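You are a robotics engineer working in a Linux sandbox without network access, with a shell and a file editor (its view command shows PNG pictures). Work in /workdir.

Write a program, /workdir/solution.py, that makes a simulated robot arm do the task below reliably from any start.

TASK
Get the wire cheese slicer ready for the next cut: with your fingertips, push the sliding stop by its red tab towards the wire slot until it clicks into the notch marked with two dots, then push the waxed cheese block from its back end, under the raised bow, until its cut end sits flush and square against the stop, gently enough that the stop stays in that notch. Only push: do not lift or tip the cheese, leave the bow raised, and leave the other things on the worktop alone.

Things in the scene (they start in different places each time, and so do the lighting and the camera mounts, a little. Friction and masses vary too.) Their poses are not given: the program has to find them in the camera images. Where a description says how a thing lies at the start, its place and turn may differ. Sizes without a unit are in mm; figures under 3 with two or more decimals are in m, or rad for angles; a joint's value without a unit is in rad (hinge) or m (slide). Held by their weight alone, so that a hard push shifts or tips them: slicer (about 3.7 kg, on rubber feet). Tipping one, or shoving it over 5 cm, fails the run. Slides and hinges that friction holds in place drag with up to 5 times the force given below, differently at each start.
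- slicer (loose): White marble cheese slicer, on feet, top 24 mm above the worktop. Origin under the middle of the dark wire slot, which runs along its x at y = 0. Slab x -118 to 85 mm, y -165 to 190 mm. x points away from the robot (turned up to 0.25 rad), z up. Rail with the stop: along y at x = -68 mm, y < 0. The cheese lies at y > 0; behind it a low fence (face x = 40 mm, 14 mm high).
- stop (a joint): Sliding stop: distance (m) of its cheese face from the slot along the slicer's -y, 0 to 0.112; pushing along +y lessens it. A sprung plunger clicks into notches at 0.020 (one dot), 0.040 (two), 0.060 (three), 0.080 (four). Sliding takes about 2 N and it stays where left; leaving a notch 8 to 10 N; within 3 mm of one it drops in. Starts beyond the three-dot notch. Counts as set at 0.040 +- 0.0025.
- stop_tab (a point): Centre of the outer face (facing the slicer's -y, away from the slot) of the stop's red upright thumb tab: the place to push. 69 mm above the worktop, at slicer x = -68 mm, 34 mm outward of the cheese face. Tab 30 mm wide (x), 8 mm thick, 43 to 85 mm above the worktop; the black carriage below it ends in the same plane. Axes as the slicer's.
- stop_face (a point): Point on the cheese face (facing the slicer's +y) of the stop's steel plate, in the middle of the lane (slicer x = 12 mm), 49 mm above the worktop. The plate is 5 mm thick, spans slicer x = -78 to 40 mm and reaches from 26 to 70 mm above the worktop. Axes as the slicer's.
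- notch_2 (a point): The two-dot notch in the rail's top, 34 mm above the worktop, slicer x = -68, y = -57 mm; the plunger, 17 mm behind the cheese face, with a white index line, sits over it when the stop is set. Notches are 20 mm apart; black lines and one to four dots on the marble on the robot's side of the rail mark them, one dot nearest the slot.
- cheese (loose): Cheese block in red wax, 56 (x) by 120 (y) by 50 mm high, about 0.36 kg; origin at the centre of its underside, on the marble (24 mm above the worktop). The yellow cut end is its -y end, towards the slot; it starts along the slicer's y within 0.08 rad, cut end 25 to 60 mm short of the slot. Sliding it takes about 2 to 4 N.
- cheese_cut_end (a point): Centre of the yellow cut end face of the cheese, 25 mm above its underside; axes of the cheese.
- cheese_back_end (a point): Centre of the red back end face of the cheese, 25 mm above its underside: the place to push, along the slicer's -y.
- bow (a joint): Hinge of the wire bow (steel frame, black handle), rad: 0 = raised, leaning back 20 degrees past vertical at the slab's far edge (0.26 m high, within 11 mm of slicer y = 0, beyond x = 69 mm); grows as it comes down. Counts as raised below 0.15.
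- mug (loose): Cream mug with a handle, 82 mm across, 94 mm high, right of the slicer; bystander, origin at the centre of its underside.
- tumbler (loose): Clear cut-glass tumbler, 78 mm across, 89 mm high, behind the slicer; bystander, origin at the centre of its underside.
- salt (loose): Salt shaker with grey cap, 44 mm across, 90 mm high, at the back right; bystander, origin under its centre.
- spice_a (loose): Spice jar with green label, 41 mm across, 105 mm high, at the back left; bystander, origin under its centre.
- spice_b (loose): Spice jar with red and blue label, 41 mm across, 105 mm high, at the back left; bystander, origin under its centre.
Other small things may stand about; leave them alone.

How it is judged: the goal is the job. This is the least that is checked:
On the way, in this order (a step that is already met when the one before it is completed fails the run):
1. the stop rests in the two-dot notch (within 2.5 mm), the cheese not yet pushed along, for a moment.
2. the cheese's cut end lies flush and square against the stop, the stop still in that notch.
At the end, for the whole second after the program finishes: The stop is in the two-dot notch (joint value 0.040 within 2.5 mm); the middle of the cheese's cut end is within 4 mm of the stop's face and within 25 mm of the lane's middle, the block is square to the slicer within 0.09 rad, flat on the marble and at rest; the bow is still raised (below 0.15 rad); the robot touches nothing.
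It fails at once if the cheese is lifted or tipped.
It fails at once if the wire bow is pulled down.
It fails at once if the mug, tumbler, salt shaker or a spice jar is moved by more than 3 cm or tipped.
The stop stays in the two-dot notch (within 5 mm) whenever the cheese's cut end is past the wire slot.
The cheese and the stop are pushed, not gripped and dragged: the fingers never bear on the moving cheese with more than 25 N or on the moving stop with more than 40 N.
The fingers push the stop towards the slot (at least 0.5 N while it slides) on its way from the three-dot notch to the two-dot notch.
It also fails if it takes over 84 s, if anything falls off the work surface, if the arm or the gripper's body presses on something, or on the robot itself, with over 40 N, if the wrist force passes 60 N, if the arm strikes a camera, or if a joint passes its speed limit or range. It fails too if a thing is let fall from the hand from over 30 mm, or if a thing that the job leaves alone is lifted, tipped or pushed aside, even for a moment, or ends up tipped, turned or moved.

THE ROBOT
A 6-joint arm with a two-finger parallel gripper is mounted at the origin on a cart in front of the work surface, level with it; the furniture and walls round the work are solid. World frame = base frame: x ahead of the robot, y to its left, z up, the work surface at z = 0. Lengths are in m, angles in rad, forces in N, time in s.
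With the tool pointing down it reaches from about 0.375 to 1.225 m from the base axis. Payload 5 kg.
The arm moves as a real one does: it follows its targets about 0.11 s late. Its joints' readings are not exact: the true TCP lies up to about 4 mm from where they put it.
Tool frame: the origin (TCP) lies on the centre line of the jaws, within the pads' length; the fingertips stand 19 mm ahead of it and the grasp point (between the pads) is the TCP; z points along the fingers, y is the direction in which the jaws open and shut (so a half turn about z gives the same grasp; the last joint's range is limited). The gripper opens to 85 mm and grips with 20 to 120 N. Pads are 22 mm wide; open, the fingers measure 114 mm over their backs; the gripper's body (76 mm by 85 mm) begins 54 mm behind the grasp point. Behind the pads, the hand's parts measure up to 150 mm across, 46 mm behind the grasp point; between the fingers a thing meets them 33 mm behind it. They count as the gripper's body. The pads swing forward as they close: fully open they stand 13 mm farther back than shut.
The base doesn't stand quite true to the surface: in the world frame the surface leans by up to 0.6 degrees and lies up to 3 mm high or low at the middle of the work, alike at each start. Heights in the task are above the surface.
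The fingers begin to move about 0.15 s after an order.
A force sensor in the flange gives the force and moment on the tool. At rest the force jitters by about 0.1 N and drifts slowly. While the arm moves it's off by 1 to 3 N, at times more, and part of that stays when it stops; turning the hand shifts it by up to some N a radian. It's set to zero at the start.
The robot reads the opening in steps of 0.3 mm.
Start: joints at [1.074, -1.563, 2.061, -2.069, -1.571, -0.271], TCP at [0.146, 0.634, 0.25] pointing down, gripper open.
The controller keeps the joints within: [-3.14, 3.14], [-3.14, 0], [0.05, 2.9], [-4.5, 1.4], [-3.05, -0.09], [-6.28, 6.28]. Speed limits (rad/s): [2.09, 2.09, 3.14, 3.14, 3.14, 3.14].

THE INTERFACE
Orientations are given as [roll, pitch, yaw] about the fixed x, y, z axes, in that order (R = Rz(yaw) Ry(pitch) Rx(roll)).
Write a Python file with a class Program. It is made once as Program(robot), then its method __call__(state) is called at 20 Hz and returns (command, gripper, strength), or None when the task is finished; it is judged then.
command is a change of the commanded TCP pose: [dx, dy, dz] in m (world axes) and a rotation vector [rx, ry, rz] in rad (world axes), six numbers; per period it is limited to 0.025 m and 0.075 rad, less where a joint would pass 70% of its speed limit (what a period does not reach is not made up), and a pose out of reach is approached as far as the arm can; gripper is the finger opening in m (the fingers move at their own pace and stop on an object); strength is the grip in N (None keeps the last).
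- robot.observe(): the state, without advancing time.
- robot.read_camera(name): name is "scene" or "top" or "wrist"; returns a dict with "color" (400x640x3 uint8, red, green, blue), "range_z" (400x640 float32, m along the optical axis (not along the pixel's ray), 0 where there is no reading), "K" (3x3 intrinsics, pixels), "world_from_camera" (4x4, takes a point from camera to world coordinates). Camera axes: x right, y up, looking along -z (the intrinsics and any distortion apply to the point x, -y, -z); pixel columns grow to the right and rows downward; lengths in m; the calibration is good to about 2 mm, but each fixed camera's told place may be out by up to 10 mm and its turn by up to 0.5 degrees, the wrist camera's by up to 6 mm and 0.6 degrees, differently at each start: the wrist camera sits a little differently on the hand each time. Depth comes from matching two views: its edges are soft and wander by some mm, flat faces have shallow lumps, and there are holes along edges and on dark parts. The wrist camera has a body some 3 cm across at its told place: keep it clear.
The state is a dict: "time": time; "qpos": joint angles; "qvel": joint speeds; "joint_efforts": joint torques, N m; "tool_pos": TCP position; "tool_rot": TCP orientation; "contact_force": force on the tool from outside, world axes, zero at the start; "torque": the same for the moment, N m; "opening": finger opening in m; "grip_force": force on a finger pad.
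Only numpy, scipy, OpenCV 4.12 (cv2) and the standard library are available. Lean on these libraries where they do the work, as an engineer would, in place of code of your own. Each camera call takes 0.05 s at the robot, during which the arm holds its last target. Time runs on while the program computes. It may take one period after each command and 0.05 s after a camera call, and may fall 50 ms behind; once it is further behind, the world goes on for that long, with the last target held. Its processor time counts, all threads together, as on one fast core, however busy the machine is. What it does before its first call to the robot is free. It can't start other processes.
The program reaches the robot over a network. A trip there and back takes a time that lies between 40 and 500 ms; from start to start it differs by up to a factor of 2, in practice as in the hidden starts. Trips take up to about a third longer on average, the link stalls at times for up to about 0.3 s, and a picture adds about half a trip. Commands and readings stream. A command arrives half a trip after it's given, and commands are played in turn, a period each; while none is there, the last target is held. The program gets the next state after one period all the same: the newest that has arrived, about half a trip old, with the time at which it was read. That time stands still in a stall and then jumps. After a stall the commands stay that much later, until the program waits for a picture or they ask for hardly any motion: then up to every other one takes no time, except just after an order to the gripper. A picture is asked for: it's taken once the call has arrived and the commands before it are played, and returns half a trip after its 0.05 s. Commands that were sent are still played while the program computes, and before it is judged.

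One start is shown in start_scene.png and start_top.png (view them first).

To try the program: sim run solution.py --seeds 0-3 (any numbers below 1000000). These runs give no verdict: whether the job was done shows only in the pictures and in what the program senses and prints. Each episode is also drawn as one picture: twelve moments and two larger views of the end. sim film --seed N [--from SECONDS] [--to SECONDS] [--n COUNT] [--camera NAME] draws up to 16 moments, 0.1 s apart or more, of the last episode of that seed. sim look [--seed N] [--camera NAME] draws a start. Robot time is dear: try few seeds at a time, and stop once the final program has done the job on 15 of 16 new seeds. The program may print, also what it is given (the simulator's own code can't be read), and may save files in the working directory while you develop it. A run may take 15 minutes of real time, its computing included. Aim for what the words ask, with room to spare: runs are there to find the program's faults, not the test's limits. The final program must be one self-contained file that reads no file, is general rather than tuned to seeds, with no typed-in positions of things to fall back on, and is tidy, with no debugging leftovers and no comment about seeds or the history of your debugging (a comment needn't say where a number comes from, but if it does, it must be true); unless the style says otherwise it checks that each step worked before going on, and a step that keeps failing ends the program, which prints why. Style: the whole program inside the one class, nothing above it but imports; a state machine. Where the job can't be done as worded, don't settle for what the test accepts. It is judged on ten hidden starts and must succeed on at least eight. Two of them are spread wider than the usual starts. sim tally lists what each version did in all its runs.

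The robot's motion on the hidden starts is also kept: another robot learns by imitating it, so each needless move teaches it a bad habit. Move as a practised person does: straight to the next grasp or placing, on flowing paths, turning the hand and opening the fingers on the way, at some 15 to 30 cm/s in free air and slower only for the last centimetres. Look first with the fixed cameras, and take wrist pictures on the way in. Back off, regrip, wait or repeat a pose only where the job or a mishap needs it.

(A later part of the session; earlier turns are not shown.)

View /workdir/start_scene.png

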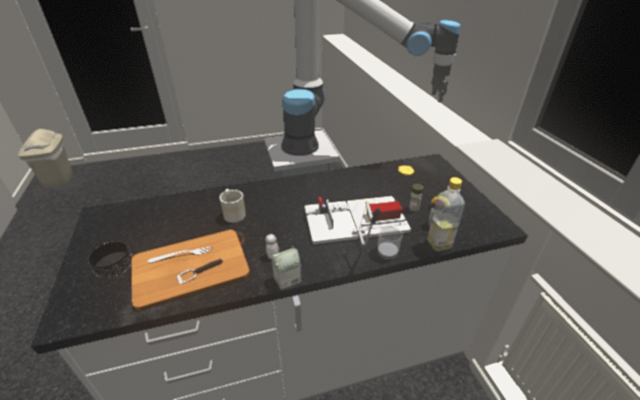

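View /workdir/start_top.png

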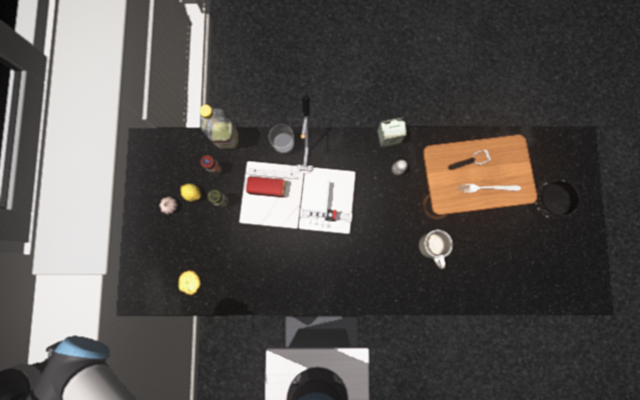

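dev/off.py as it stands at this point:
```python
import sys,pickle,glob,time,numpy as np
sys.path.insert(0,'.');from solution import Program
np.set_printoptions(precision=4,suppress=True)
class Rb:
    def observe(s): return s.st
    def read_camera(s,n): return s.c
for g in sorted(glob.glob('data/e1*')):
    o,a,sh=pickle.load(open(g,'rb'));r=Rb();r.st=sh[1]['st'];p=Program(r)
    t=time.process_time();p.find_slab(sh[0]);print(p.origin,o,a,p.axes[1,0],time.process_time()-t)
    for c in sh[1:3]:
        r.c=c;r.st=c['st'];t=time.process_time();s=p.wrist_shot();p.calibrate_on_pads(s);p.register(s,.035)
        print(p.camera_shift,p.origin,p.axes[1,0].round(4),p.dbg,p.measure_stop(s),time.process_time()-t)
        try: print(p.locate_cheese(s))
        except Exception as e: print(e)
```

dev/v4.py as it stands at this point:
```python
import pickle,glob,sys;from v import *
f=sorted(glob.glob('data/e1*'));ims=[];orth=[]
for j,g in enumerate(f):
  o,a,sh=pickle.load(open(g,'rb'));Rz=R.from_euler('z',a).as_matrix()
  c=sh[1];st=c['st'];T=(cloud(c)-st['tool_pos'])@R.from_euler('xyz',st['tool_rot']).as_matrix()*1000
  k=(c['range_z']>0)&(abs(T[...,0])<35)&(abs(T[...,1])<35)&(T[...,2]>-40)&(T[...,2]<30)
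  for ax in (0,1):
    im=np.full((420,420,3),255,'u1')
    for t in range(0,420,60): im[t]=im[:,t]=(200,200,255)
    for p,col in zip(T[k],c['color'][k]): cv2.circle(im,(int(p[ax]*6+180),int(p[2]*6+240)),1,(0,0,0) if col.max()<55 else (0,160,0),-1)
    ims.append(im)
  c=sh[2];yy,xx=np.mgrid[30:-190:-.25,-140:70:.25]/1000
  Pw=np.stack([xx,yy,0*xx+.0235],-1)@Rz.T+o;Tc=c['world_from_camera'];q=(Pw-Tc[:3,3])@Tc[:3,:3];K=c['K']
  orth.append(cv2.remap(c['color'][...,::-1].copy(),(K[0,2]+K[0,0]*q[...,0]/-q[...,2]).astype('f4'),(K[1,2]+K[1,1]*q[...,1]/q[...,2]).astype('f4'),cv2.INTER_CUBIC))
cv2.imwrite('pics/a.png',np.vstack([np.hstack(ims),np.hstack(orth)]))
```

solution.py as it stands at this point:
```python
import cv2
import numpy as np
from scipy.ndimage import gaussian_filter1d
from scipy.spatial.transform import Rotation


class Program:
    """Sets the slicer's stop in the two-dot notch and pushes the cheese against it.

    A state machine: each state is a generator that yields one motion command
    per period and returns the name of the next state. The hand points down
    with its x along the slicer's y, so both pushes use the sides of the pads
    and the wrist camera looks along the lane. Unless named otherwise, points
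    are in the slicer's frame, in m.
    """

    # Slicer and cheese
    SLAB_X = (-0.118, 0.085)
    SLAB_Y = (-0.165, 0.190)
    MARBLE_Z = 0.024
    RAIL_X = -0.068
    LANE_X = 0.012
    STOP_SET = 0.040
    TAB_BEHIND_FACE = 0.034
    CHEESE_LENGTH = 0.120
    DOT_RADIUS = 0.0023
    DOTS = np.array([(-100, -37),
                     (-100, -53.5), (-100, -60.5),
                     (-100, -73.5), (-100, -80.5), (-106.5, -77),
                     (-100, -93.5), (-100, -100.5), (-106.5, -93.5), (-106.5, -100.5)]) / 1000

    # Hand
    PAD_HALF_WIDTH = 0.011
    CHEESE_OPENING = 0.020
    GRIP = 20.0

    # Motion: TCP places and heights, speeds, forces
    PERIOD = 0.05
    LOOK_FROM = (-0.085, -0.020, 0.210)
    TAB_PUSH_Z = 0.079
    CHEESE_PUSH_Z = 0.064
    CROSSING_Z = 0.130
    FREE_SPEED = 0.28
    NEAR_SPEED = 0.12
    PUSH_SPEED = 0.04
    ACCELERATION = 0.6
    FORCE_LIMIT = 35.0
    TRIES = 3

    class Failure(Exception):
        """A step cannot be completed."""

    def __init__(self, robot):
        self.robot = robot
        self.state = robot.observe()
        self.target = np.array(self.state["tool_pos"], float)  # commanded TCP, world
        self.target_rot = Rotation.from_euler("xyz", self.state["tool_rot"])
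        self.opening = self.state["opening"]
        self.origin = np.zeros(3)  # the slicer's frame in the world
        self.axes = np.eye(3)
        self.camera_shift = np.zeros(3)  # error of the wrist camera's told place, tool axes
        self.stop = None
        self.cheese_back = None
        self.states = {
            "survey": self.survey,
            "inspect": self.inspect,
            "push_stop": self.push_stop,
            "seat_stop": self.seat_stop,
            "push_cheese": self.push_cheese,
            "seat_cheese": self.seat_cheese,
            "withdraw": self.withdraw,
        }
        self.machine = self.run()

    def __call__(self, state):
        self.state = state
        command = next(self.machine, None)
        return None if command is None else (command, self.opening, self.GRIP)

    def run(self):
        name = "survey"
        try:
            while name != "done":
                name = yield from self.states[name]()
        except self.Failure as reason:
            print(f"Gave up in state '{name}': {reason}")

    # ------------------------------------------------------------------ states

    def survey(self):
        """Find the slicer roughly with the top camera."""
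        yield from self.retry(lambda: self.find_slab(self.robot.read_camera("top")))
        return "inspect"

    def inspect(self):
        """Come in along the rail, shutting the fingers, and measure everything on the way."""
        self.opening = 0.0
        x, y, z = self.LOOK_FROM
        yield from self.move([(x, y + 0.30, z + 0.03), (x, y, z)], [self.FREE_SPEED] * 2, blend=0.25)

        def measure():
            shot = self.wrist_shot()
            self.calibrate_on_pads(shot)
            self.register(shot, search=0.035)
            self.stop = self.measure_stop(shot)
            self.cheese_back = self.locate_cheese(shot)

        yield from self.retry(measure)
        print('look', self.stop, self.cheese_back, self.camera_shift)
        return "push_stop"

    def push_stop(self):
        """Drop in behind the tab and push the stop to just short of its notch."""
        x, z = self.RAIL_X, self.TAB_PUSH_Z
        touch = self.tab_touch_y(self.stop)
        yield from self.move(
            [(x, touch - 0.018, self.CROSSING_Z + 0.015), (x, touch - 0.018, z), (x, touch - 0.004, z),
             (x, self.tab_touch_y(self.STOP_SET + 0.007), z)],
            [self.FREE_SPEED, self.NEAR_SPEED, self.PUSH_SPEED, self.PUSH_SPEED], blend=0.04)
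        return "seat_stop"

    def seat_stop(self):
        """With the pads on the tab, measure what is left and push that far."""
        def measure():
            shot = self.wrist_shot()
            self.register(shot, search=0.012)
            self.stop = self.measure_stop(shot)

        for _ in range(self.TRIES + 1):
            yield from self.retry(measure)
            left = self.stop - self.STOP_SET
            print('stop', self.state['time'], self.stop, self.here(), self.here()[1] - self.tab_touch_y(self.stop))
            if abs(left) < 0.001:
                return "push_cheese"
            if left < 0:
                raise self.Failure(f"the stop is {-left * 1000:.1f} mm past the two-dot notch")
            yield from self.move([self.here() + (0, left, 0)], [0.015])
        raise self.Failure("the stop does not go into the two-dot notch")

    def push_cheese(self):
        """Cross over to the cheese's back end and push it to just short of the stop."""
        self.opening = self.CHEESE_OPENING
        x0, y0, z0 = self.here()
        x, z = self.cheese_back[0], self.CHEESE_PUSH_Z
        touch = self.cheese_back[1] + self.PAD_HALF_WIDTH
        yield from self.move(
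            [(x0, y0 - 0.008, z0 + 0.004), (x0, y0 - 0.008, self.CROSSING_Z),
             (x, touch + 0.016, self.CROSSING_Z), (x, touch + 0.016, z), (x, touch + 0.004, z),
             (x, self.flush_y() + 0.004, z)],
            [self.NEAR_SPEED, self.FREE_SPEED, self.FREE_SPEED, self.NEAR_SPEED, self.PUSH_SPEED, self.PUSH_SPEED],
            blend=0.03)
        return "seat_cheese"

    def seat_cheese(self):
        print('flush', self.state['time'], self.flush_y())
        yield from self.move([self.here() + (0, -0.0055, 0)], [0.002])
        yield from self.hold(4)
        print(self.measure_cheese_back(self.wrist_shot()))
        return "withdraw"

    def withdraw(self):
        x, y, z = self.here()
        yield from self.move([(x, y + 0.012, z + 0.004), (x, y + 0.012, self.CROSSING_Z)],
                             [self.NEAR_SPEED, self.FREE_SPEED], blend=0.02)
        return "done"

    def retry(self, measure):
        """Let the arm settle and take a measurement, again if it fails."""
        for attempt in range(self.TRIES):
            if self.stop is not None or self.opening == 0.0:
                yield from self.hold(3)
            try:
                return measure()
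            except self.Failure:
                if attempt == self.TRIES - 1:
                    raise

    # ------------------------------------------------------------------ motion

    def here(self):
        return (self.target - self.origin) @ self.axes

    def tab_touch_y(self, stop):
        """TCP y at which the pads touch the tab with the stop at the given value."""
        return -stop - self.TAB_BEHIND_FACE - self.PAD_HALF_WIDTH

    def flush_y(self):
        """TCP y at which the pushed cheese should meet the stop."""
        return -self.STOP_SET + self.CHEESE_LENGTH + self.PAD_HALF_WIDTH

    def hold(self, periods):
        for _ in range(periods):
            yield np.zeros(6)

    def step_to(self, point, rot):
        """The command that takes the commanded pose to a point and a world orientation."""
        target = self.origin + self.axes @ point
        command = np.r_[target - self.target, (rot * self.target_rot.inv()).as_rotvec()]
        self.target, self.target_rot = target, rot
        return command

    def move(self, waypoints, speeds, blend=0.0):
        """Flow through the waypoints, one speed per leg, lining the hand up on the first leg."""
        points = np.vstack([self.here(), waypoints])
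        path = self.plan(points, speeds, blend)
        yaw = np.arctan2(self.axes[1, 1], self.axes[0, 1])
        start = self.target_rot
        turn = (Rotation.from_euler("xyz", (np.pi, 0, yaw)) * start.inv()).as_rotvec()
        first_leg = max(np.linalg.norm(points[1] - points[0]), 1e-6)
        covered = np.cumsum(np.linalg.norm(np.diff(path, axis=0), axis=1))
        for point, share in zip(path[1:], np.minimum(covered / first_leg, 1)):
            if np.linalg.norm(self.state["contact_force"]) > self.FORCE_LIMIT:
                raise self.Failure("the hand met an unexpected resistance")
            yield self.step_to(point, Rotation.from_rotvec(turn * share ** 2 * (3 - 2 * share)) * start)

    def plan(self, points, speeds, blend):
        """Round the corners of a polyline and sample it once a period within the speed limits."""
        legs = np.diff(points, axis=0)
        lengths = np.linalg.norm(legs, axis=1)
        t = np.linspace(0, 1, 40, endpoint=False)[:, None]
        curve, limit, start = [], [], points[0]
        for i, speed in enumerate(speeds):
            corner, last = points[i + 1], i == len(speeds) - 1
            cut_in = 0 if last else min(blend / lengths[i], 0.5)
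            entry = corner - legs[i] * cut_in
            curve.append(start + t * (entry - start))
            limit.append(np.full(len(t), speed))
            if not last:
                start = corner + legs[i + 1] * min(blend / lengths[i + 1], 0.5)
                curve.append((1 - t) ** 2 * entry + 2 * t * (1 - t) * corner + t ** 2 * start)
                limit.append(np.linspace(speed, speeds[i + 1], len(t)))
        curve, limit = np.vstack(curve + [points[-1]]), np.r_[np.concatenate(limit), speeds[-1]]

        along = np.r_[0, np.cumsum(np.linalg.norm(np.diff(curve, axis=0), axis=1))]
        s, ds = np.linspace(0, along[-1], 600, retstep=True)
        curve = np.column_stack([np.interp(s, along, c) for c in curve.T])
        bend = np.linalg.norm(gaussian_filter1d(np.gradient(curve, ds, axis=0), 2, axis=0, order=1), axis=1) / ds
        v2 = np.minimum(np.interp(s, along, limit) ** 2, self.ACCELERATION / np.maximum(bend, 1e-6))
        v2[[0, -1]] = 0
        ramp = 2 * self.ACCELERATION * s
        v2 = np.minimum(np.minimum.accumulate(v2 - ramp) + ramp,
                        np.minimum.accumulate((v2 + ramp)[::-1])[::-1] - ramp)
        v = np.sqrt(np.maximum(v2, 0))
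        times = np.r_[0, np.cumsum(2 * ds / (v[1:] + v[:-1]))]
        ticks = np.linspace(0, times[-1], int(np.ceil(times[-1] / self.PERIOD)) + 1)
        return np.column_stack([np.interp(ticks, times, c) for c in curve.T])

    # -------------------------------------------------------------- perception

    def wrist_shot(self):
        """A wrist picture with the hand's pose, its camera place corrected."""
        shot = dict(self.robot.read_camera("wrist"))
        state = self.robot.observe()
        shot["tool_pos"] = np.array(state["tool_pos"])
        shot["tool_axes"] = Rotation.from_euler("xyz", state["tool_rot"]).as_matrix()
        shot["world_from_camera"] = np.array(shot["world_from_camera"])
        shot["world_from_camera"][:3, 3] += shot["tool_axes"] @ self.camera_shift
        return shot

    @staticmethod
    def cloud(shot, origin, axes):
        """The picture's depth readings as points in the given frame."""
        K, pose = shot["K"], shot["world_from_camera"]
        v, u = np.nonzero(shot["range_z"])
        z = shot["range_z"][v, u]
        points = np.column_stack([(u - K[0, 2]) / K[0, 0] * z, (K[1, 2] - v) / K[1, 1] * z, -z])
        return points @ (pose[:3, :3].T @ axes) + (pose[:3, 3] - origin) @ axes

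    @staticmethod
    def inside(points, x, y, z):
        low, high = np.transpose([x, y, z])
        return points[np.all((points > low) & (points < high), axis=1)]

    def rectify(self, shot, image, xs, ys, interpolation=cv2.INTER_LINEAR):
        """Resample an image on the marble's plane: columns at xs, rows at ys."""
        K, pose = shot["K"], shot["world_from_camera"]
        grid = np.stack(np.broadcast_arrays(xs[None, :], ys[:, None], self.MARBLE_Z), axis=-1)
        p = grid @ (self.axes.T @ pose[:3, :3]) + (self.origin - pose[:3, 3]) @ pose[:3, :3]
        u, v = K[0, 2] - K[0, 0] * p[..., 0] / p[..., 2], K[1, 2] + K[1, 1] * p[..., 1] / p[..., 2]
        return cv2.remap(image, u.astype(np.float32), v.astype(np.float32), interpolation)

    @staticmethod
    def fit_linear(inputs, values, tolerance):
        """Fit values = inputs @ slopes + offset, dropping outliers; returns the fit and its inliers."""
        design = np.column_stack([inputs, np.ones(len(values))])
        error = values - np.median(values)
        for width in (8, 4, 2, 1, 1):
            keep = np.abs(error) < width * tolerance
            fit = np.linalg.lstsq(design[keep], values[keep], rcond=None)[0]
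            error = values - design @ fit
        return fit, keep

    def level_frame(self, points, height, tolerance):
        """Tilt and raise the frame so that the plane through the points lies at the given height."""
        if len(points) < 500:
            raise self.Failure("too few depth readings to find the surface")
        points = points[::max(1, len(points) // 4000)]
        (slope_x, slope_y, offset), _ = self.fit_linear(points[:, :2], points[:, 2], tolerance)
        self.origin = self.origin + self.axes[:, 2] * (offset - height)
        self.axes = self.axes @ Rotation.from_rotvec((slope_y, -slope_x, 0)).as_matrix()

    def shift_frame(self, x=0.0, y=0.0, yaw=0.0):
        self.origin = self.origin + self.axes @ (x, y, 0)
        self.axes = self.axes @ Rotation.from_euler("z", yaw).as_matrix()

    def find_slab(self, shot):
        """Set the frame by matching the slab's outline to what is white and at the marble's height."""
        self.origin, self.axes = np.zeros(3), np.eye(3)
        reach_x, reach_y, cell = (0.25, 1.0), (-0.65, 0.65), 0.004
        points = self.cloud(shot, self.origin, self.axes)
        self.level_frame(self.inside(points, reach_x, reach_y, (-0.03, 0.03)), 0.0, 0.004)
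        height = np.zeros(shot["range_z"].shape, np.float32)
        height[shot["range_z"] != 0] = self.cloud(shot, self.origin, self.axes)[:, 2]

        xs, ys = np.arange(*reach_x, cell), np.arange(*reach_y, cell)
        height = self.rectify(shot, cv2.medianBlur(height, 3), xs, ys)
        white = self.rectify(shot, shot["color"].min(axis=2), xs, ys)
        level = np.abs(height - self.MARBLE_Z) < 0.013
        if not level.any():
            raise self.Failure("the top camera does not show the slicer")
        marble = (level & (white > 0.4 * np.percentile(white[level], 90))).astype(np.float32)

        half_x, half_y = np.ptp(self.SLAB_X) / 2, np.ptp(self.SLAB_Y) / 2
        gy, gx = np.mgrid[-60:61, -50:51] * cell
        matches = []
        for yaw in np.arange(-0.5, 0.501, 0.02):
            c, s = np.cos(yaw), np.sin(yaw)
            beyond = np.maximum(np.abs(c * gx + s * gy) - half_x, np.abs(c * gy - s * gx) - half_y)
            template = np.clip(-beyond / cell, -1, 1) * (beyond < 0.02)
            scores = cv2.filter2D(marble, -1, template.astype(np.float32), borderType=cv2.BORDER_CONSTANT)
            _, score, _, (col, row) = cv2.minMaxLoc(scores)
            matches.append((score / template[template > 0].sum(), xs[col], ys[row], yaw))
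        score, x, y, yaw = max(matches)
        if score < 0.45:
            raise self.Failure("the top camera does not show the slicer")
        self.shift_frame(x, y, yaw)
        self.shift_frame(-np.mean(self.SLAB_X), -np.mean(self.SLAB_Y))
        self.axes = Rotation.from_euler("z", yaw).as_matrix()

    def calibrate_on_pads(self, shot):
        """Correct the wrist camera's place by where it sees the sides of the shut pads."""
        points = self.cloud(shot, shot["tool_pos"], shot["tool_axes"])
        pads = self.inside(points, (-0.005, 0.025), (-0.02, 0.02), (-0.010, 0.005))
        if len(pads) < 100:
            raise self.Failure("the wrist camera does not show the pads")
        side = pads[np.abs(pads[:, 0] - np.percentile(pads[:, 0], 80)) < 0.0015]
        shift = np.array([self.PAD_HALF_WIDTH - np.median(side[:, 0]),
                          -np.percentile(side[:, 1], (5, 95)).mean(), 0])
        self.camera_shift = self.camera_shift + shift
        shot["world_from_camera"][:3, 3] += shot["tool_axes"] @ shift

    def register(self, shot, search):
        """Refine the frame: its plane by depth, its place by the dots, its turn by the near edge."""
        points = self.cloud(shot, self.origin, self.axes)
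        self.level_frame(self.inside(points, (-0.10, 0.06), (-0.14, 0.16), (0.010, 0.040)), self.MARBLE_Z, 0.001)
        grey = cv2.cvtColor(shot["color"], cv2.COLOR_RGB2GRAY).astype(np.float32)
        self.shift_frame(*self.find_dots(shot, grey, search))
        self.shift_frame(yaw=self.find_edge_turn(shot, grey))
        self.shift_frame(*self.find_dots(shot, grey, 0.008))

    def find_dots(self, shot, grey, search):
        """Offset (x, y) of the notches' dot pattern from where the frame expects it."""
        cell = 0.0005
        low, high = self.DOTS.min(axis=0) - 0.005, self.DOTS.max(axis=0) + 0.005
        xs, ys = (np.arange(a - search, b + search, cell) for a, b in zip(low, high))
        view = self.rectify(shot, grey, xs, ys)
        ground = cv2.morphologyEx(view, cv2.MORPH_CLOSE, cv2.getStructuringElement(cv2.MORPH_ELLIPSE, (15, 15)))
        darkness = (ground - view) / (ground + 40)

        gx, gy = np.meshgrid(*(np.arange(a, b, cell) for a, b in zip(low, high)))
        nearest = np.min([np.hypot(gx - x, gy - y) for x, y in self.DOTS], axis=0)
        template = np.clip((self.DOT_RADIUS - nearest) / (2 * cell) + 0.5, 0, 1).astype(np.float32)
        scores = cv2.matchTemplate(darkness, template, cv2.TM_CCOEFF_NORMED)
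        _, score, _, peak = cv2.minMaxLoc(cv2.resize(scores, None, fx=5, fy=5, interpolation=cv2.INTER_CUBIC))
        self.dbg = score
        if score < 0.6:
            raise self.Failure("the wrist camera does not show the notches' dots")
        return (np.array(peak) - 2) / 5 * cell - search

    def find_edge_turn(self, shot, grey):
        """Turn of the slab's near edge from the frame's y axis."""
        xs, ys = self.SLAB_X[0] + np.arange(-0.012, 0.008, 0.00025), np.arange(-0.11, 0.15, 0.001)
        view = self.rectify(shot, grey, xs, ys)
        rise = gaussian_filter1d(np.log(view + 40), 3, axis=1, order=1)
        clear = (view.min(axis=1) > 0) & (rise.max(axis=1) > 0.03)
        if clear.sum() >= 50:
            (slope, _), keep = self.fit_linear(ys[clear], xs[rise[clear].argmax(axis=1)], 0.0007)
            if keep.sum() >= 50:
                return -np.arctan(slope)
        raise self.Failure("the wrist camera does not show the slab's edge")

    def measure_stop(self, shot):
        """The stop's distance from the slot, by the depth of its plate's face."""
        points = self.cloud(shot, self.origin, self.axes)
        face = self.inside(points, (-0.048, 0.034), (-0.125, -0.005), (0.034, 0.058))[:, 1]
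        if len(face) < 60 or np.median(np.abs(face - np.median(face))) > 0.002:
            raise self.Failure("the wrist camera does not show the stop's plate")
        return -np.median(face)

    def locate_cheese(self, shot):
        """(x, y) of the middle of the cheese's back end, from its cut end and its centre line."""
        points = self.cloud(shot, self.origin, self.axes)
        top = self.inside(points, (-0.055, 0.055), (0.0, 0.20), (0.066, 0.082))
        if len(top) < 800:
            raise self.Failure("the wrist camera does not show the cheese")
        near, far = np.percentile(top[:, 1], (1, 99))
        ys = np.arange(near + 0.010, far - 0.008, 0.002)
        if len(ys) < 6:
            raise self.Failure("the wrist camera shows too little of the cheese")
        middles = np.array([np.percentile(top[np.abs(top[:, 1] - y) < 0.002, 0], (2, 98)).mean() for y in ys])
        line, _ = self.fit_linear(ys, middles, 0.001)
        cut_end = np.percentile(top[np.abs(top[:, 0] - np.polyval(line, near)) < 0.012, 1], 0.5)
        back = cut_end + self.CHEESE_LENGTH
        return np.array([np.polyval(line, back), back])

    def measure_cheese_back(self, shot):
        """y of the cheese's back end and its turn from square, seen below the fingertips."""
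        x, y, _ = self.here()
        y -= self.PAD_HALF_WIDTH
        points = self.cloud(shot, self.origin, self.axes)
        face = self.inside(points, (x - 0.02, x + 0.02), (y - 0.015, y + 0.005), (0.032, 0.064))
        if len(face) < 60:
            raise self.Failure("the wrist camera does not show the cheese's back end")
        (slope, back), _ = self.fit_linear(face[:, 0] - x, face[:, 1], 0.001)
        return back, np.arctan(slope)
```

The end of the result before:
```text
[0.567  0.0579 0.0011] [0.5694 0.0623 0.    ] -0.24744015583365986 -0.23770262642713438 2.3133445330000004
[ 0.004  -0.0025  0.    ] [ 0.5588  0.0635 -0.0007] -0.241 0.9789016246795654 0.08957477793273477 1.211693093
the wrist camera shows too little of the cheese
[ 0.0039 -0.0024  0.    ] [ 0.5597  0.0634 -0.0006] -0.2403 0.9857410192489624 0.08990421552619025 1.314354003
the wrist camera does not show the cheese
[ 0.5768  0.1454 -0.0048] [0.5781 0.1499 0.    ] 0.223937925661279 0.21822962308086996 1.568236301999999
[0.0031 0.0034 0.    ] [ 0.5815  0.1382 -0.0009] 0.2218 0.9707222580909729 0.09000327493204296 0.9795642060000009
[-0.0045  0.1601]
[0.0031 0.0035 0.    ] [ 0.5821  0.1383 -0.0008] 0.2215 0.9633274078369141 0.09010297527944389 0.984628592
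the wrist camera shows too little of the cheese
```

```bash
cd /workdir; env | grep -i thread; OPENBLAS_NUM_THREADS=1 python3 -m cProfile -s tottime dev/off.py | head -40
```

```text
[0.567  0.0579 0.0011] [0.5694 0.0623 0.    ] -0.24744015583365986 -0.23770262642713438 0.848958115
[ 0.004  -0.0025  0.    ] [ 0.5588  0.0635 -0.0007] -0.241 0.9789016246795654 0.08957477793273477 0.10748619400000003
the wrist camera shows too little of the cheese
[ 0.0039 -0.0024  0.    ] [ 0.5597  0.0634 -0.0006] -0.2403 0.9857410192489624 0.08990421552619025 0.10720927800000002
the wrist camera does not show the cheese
[ 0.5768  0.1454 -0.0048] [0.5781 0.1499 0.    ] 0.223937925661279 0.21822962308086996 0.8787517250000003
[0.0031 0.0034 0.    ] [ 0.5815  0.1382 -0.0009] 0.2218 0.9707222580909729 0.09000327493204296 0.1144377969999999
[-0.0045  0.1601]
[0.0031 0.0035 0.    ] [ 0.5821  0.1383 -0.0008] 0.2215 0.9633274078369141 0.09010297527944389 0.08923597800000005
the wrist camera shows too little of the cheese
         532359 function calls (517116 primitive calls) in 3.014 seconds

   Ordered by: internal time

   ncalls  tottime  percall  cumtime  percall filename:lineno(function)
      102    1.461    0.014    1.461    0.014 {filter2D}
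       20    0.331    0.017    0.457    0.023 solution.py:260(cloud)
      407    0.082    0.000    0.082    0.000 {method 'reduce' of 'numpy.ufunc' objects}
       20    0.069    0.003    0.069    0.003 {method 'nonzero' of 'numpy.ndarray' objects}
       18    0.068    0.004    0.133    0.007 solution.py:269(inside)
      380    0.064    0.000    0.064    0.000 {built-in method marshal.loads}
       31    0.057    0.002    0.058    0.002 _shape_base_impl.py:628(column_stack)
    67/64    0.052    0.001    0.057    0.001 {built-in method _imp.create_dynamic}
        2    0.042    0.021    1.727    0.864 solution.py:306(find_slab)
        8    0.021    0.003    0.021    0.003 {matchTemplate}
      239    0.021    0.000    0.021    0.000 {built-in method builtins.eval}
    67/51    0.017    0.000    0.070    0.001 {built-in method _imp.exec_dynamic}
       16    0.017    0.001    0.027    0.002 solution.py:274(rectify)
        1    0.015    0.015    3.015    3.015 off.py:1(<module>)
        2    0.015    0.007    0.015    0.007 {built-in method _pickle.load}
  697/112    0.014    0.000    0.038    0.000 _parser.py:511(_parse)
      751    0.013    0.000    0.013    0.000 {method 'read' of '_io.BufferedReader' objects}
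      752    0.013    0.000    0.013    0.000 {built-in method _io.open_code}
     2085    0.013    0.000    0.013    0.000 {built-in method posix.stat}
  588/549    0.012    0.000    0.050    0.000 {built-in method builtins.__build_class__}
 1287/112    0.011    0.000    0.025    0.000 _compiler.py:37(_compile)
58579/57262    0.010    0.000    0.011    0.000 {built-in method builtins.len}
   1161/9    0.010    0.000    0.739    0.082 <frozen importlib._bootstrap>:480(_call_with_frames_removed)
       40    0.010    0.000    0.010    0.000 {built-in method builtins.compile}
      845    0.009    0.000    0.039    0.000 <frozen importlib._bootstrap_external>:1621(find_spec)
```

```bash
cd /workdir; python3 - <<'E'
s=open('solution.py').read()
def rep(a,b,new):
    global s
    i=s.index(a);j=s.index(b,i);s=s[:i]+new+s[j:]
rep('    @staticmethod\n    def cloud','    @staticmethod\n    def fit_linear','''    @staticmethod
    def cloud(shot, origin, axes):
        """The picture's pixels as points in the given frame; those with no depth fall on the camera."""
        K, pose, z = shot["K"], shot["world_from_camera"], shot["range_z"]
        v, u = (index.astype(np.float32) for index in np.indices(z.shape, sparse=True))
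        linear = axes.T @ pose[:3, :3] @ np.diag([1, -1, -1]) @ np.linalg.inv(K)
        return cv2.transform(cv2.merge([u * z, v * z, z]), np.c_[linear, (pose[:3, 3] - origin) @ axes])

    @staticmethod
    def inside(cloud, x, y, z):
        """The points of a cloud within a box."""
        low, high = np.transpose([x, y, z])
        return cloud[cv2.inRange(cloud, low, high) > 0].astype(float)

    def rectify(self, shot, image, xs, ys):
        """Resample an image on the marble's plane: columns at xs, rows at ys, both evenly spaced."""
        pose = shot["world_from_camera"]
        corner = self.origin + self.axes @ (xs[0], ys[0], self.MARBLE_Z) - pose[:3, 3]
        plane = np.c_[self.axes[:, 0] * (xs[1] - xs[0]), self.axes[:, 1] * (ys[1] - ys[0]), corner]
        homography = shot["K"] @ np.diag([1, -1, -1]) @ pose[:3, :3].T @ plane
        return cv2.warpPerspective(image, homography, (len(xs), len(ys)),
                                   flags=cv2.INTER_LINEAR | cv2.WARP_INVERSE_MAP)

''')
rep('        height = np.zeros(shot','        xs, ys = np.arange(*reach_x','''        height = np.ascontiguousarray(self.cloud(shot, self.origin, self.axes)[..., 2])

''')
rep('        half_x, half_y = np.ptp','    def calibrate_on_pads','''        size = np.rint(np.ptp([self.SLAB_X, self.SLAB_Y], axis=1) / cell).astype(int) | 1
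        matches = []
        for yaw in np.arange(-0.5, 0.501, 0.02):
            turn = cv2.getRotationMatrix2D((len(xs) / 2, len(ys) / 2), np.degrees(yaw), 1)
            turned = cv2.warpAffine(marble, turn, marble.shape[::-1])
            slab, with_rim = (cv2.boxFilter(turned, -1, tuple(box), normalize=False) for box in (size, size + 10))
            _, score, _, peak = cv2.minMaxLoc(slab - (with_rim - slab))
            x, y = cv2.invertAffineTransform(turn) @ (*peak, 1) * cell + (xs[0], ys[0])
            matches.append((score / size.prod(), x, y, yaw))
        score, x, y, yaw = max(matches)
        if score < 0.45:
            raise self.Failure("the top camera does not show the slicer")
        self.dbg=score
        self.shift_frame(x, y, yaw)
        self.shift_frame(-np.mean(self.SLAB_X), -np.mean(self.SLAB_Y))
        self.axes = Rotation.from_euler("z", yaw).as_matrix()

''')
s=s.replace("        self.robot = robot\n","        cv2.setNumThreads(1)\n        self.robot = robot\n")
open('solution.py','w').write(s)
E
sed -i 's/p.axes\[1,0\],time/p.axes[1,0],p.dbg,time/' dev/off.py; python3 dev/off.py
```

```text
[0.5664 0.0573 0.0011] [0.5694 0.0623 0.    ] -0.24744015583365986 -0.23770262642713438 0.8191898511511346 0.10383570100000017
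[ 0.004  -0.0025  0.    ] [ 0.5589  0.0636 -0.0007] -0.2407 0.976931095123291 0.08964027464389801 0.04458040299999988
the wrist camera shows too little of the cheese
[ 0.0039 -0.0024  0.    ] [ 0.5598  0.0633 -0.0006] -0.2405 0.9819276928901672 0.08981192111968994 0.041355633
the wrist camera does not show the cheese
[ 0.5773  0.1464 -0.0048] [0.5781 0.1499 0.    ] 0.223937925661279 0.21822962308086996 0.8181145351398986 0.09797753300000012
[0.0031 0.0034 0.    ] [ 0.5815  0.1382 -0.0009] 0.2218 0.9697772264480591 0.08997580409049988 0.040513169999999876
[-0.0046  0.1601]
[0.0031 0.0035 0.    ] [ 0.582   0.1382 -0.0008] 0.2215 0.9655624628067017 0.09007174521684647 0.029915399000000065
the wrist camera shows too little of the cheese
```

```bash
cd /workdir; cat solution.py dev/wrap.txt > dev/t.py; sim run dev/t.py --seeds 0-2
cat > dev/plot.py <<'E'
import sys,pickle,glob,numpy as np,cv2,os
fs=sorted(glob.glob('data/r_*'),key=os.path.getmtime)[-int(sys.argv[1]):];rows=[]
for f in fs:
    d=pickle.load(open(f,'rb'));o,A=d['origin'],d['axes']
    t=np.array([s['time'] for s,_ in d['log']]);P=(np.array([s['tool_pos'] for s,_ in d['log']])-o)@A*1000;F=np.array([s['contact_force'] for s,_ in d['log']])@A
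    def pl(x,ys,xr,yr,xt,yt,name):
        im=np.full((300,600,3),255,'u1');X=lambda v:((v-xr[0])/(xr[1]-xr[0])*600);Y=lambda v:(300-(v-yr[0])/(yr[1]-yr[0])*300)
        for v in np.arange(xr[0],xr[1],xt): cv2.line(im,(int(X(v)),0),(int(X(v)),300),(220,)*3);cv2.putText(im,'%g'%v,(int(X(v)),295),0,.35,(0,0,0))
        for v in np.arange(yr[0],yr[1],yt): cv2.line(im,(0,int(Y(v))),(600,int(Y(v))),(220,)*3);cv2.putText(im,'%g'%v,(0,int(Y(v))),0,.35,(0,0,0))
        for y,c in zip(ys.T,[(0,0,255),(0,150,0),(255,0,0)]):
            q=np.c_[X(x),Y(y)].astype('i4');cv2.polylines(im,[q],False,c)
            for p in q: cv2.circle(im,tuple(map(int,p)),1,c,-1)
        cv2.putText(im,name,(40,15),0,.5,(0,0,0));return im
    m=(P[:,2]<81)&(P[:,1]<0);k=(P[:,2]<66)&(P[:,1]>0)
    rows.append(np.hstack([pl(-P[m,1]-45,F[m],(30,120),(-25,10),10,5,f),pl(P[k,1],F[k],(80,200),(-4,14),10,2,''),pl(P[k,1],F[k],(87,99),(-4,14),1,2,'')]))
cv2.imwrite('pics/a.png',np.vstack(rows))
E
python3 dev/plot.py 3
```

View /workdir/pics/a.png

```text
seed 0: ran (18.87 s, 0.19 s of it while the program computed)
  peaks (forces smoothed over 0.04 s; joint_speed as a share of its limit): {'wrist_N': 10.95, 'joint_speed': 0.26}
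  printed:
    look 0.08953244239091873 [-0.00274522  0.17858156] [ 0.0033203  -0.00250315  0.        ]
    stop 6.9417 0.04830837808549404 [-0.07062981 -0.09218037  0.07884472] 0.0011280059366196304
    stop 7.9583 0.039652736857533455 [-0.07053926 -0.08381348  0.07883158] 0.0008392536724741162
    flush 13.3083 0.09099999999999998
    (np.float64(0.07847552379473814), np.float64(0.001809640026007411))
    tag 560_562
seed 1: ran (17.76 s, 0.26 s of it while the program computed)
  peaks (forces smoothed over 0.04 s; joint_speed as a share of its limit): {'wrist_N': 11.11, 'joint_speed': 0.31}
  printed:
    look 0.09013363718986511 [-0.00366974  0.16143979] [0.00290287 0.00335607 0.        ]
    stop 6.5167 0.04780064336955547 [-0.0695581  -0.09204207  0.07866808] 0.0007585723273713513
    stop 7.4583 0.0397662278264761 [-0.06949543 -0.08423731  0.07874193] 0.0005289163066116154
    flush 12.3083 0.09099999999999998
    (np.float64(0.07890995927466546), np.float64(0.002436910318136839))
    tag 582_638
seed 2: ran (18.76 s, 0.1 s of it while the program computed)
  peaks (forces smoothed over 0.04 s; joint_speed as a share of its limit): {'wrist_N': 14.14, 'joint_speed': 0.27}
  printed:
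    look 0.07904106378555298 [0.00272225 0.17227648] [ 0.00518962 -0.00132673  0.        ]
    stop 6.9667 0.04756823554635048 [-0.06912292 -0.092044    0.07810592] 0.0005242383962015956
    stop 7.9333 0.03958726301789284 [-0.06909106 -0.08437019  0.07810767] 0.00021707412030971818
    flush 13.1167 0.09099999999999998
    (np.float64(0.0791053158910355), np.float64(-0.018053074411570516))
    tag 574_449
seed 0 drawn, picture: /workdir/pics/film_9_0.png
seed 1 drawn, picture: /workdir/pics/film_9_1.png
seed 2 drawn, picture: /workdir/pics/film_9_2.png
3 run
```

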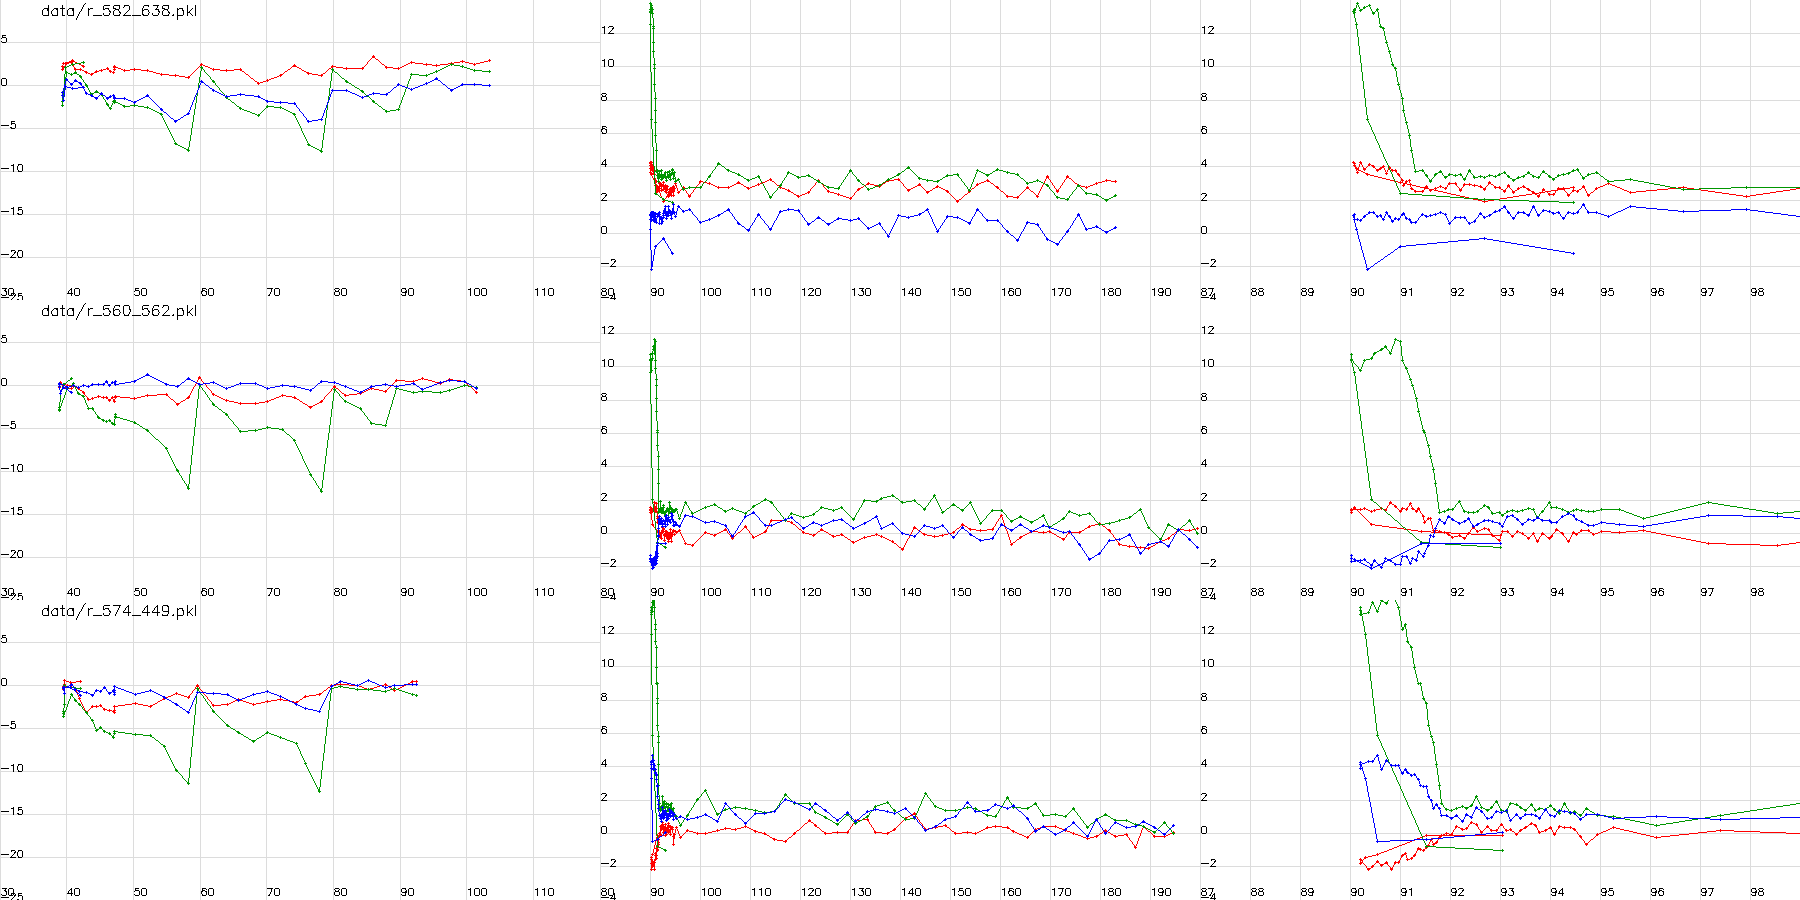

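View /workdir/pics/film_9_2.png

```bash
cd /workdir; python3 - <<'E'
import pickle,glob,cv2,numpy as np
rows=[]
for f in sorted(glob.glob('data/r_*')):
    d=pickle.load(open(f,'rb'));sh=d['shots']
    rows.append(np.hstack([sh[i][1]['color'][...,::-1] for i in (1,-2,-1)]))
cv2.imwrite('pics/b.png',np.vstack(rows))
E
```

View /workdir/pics/b.png

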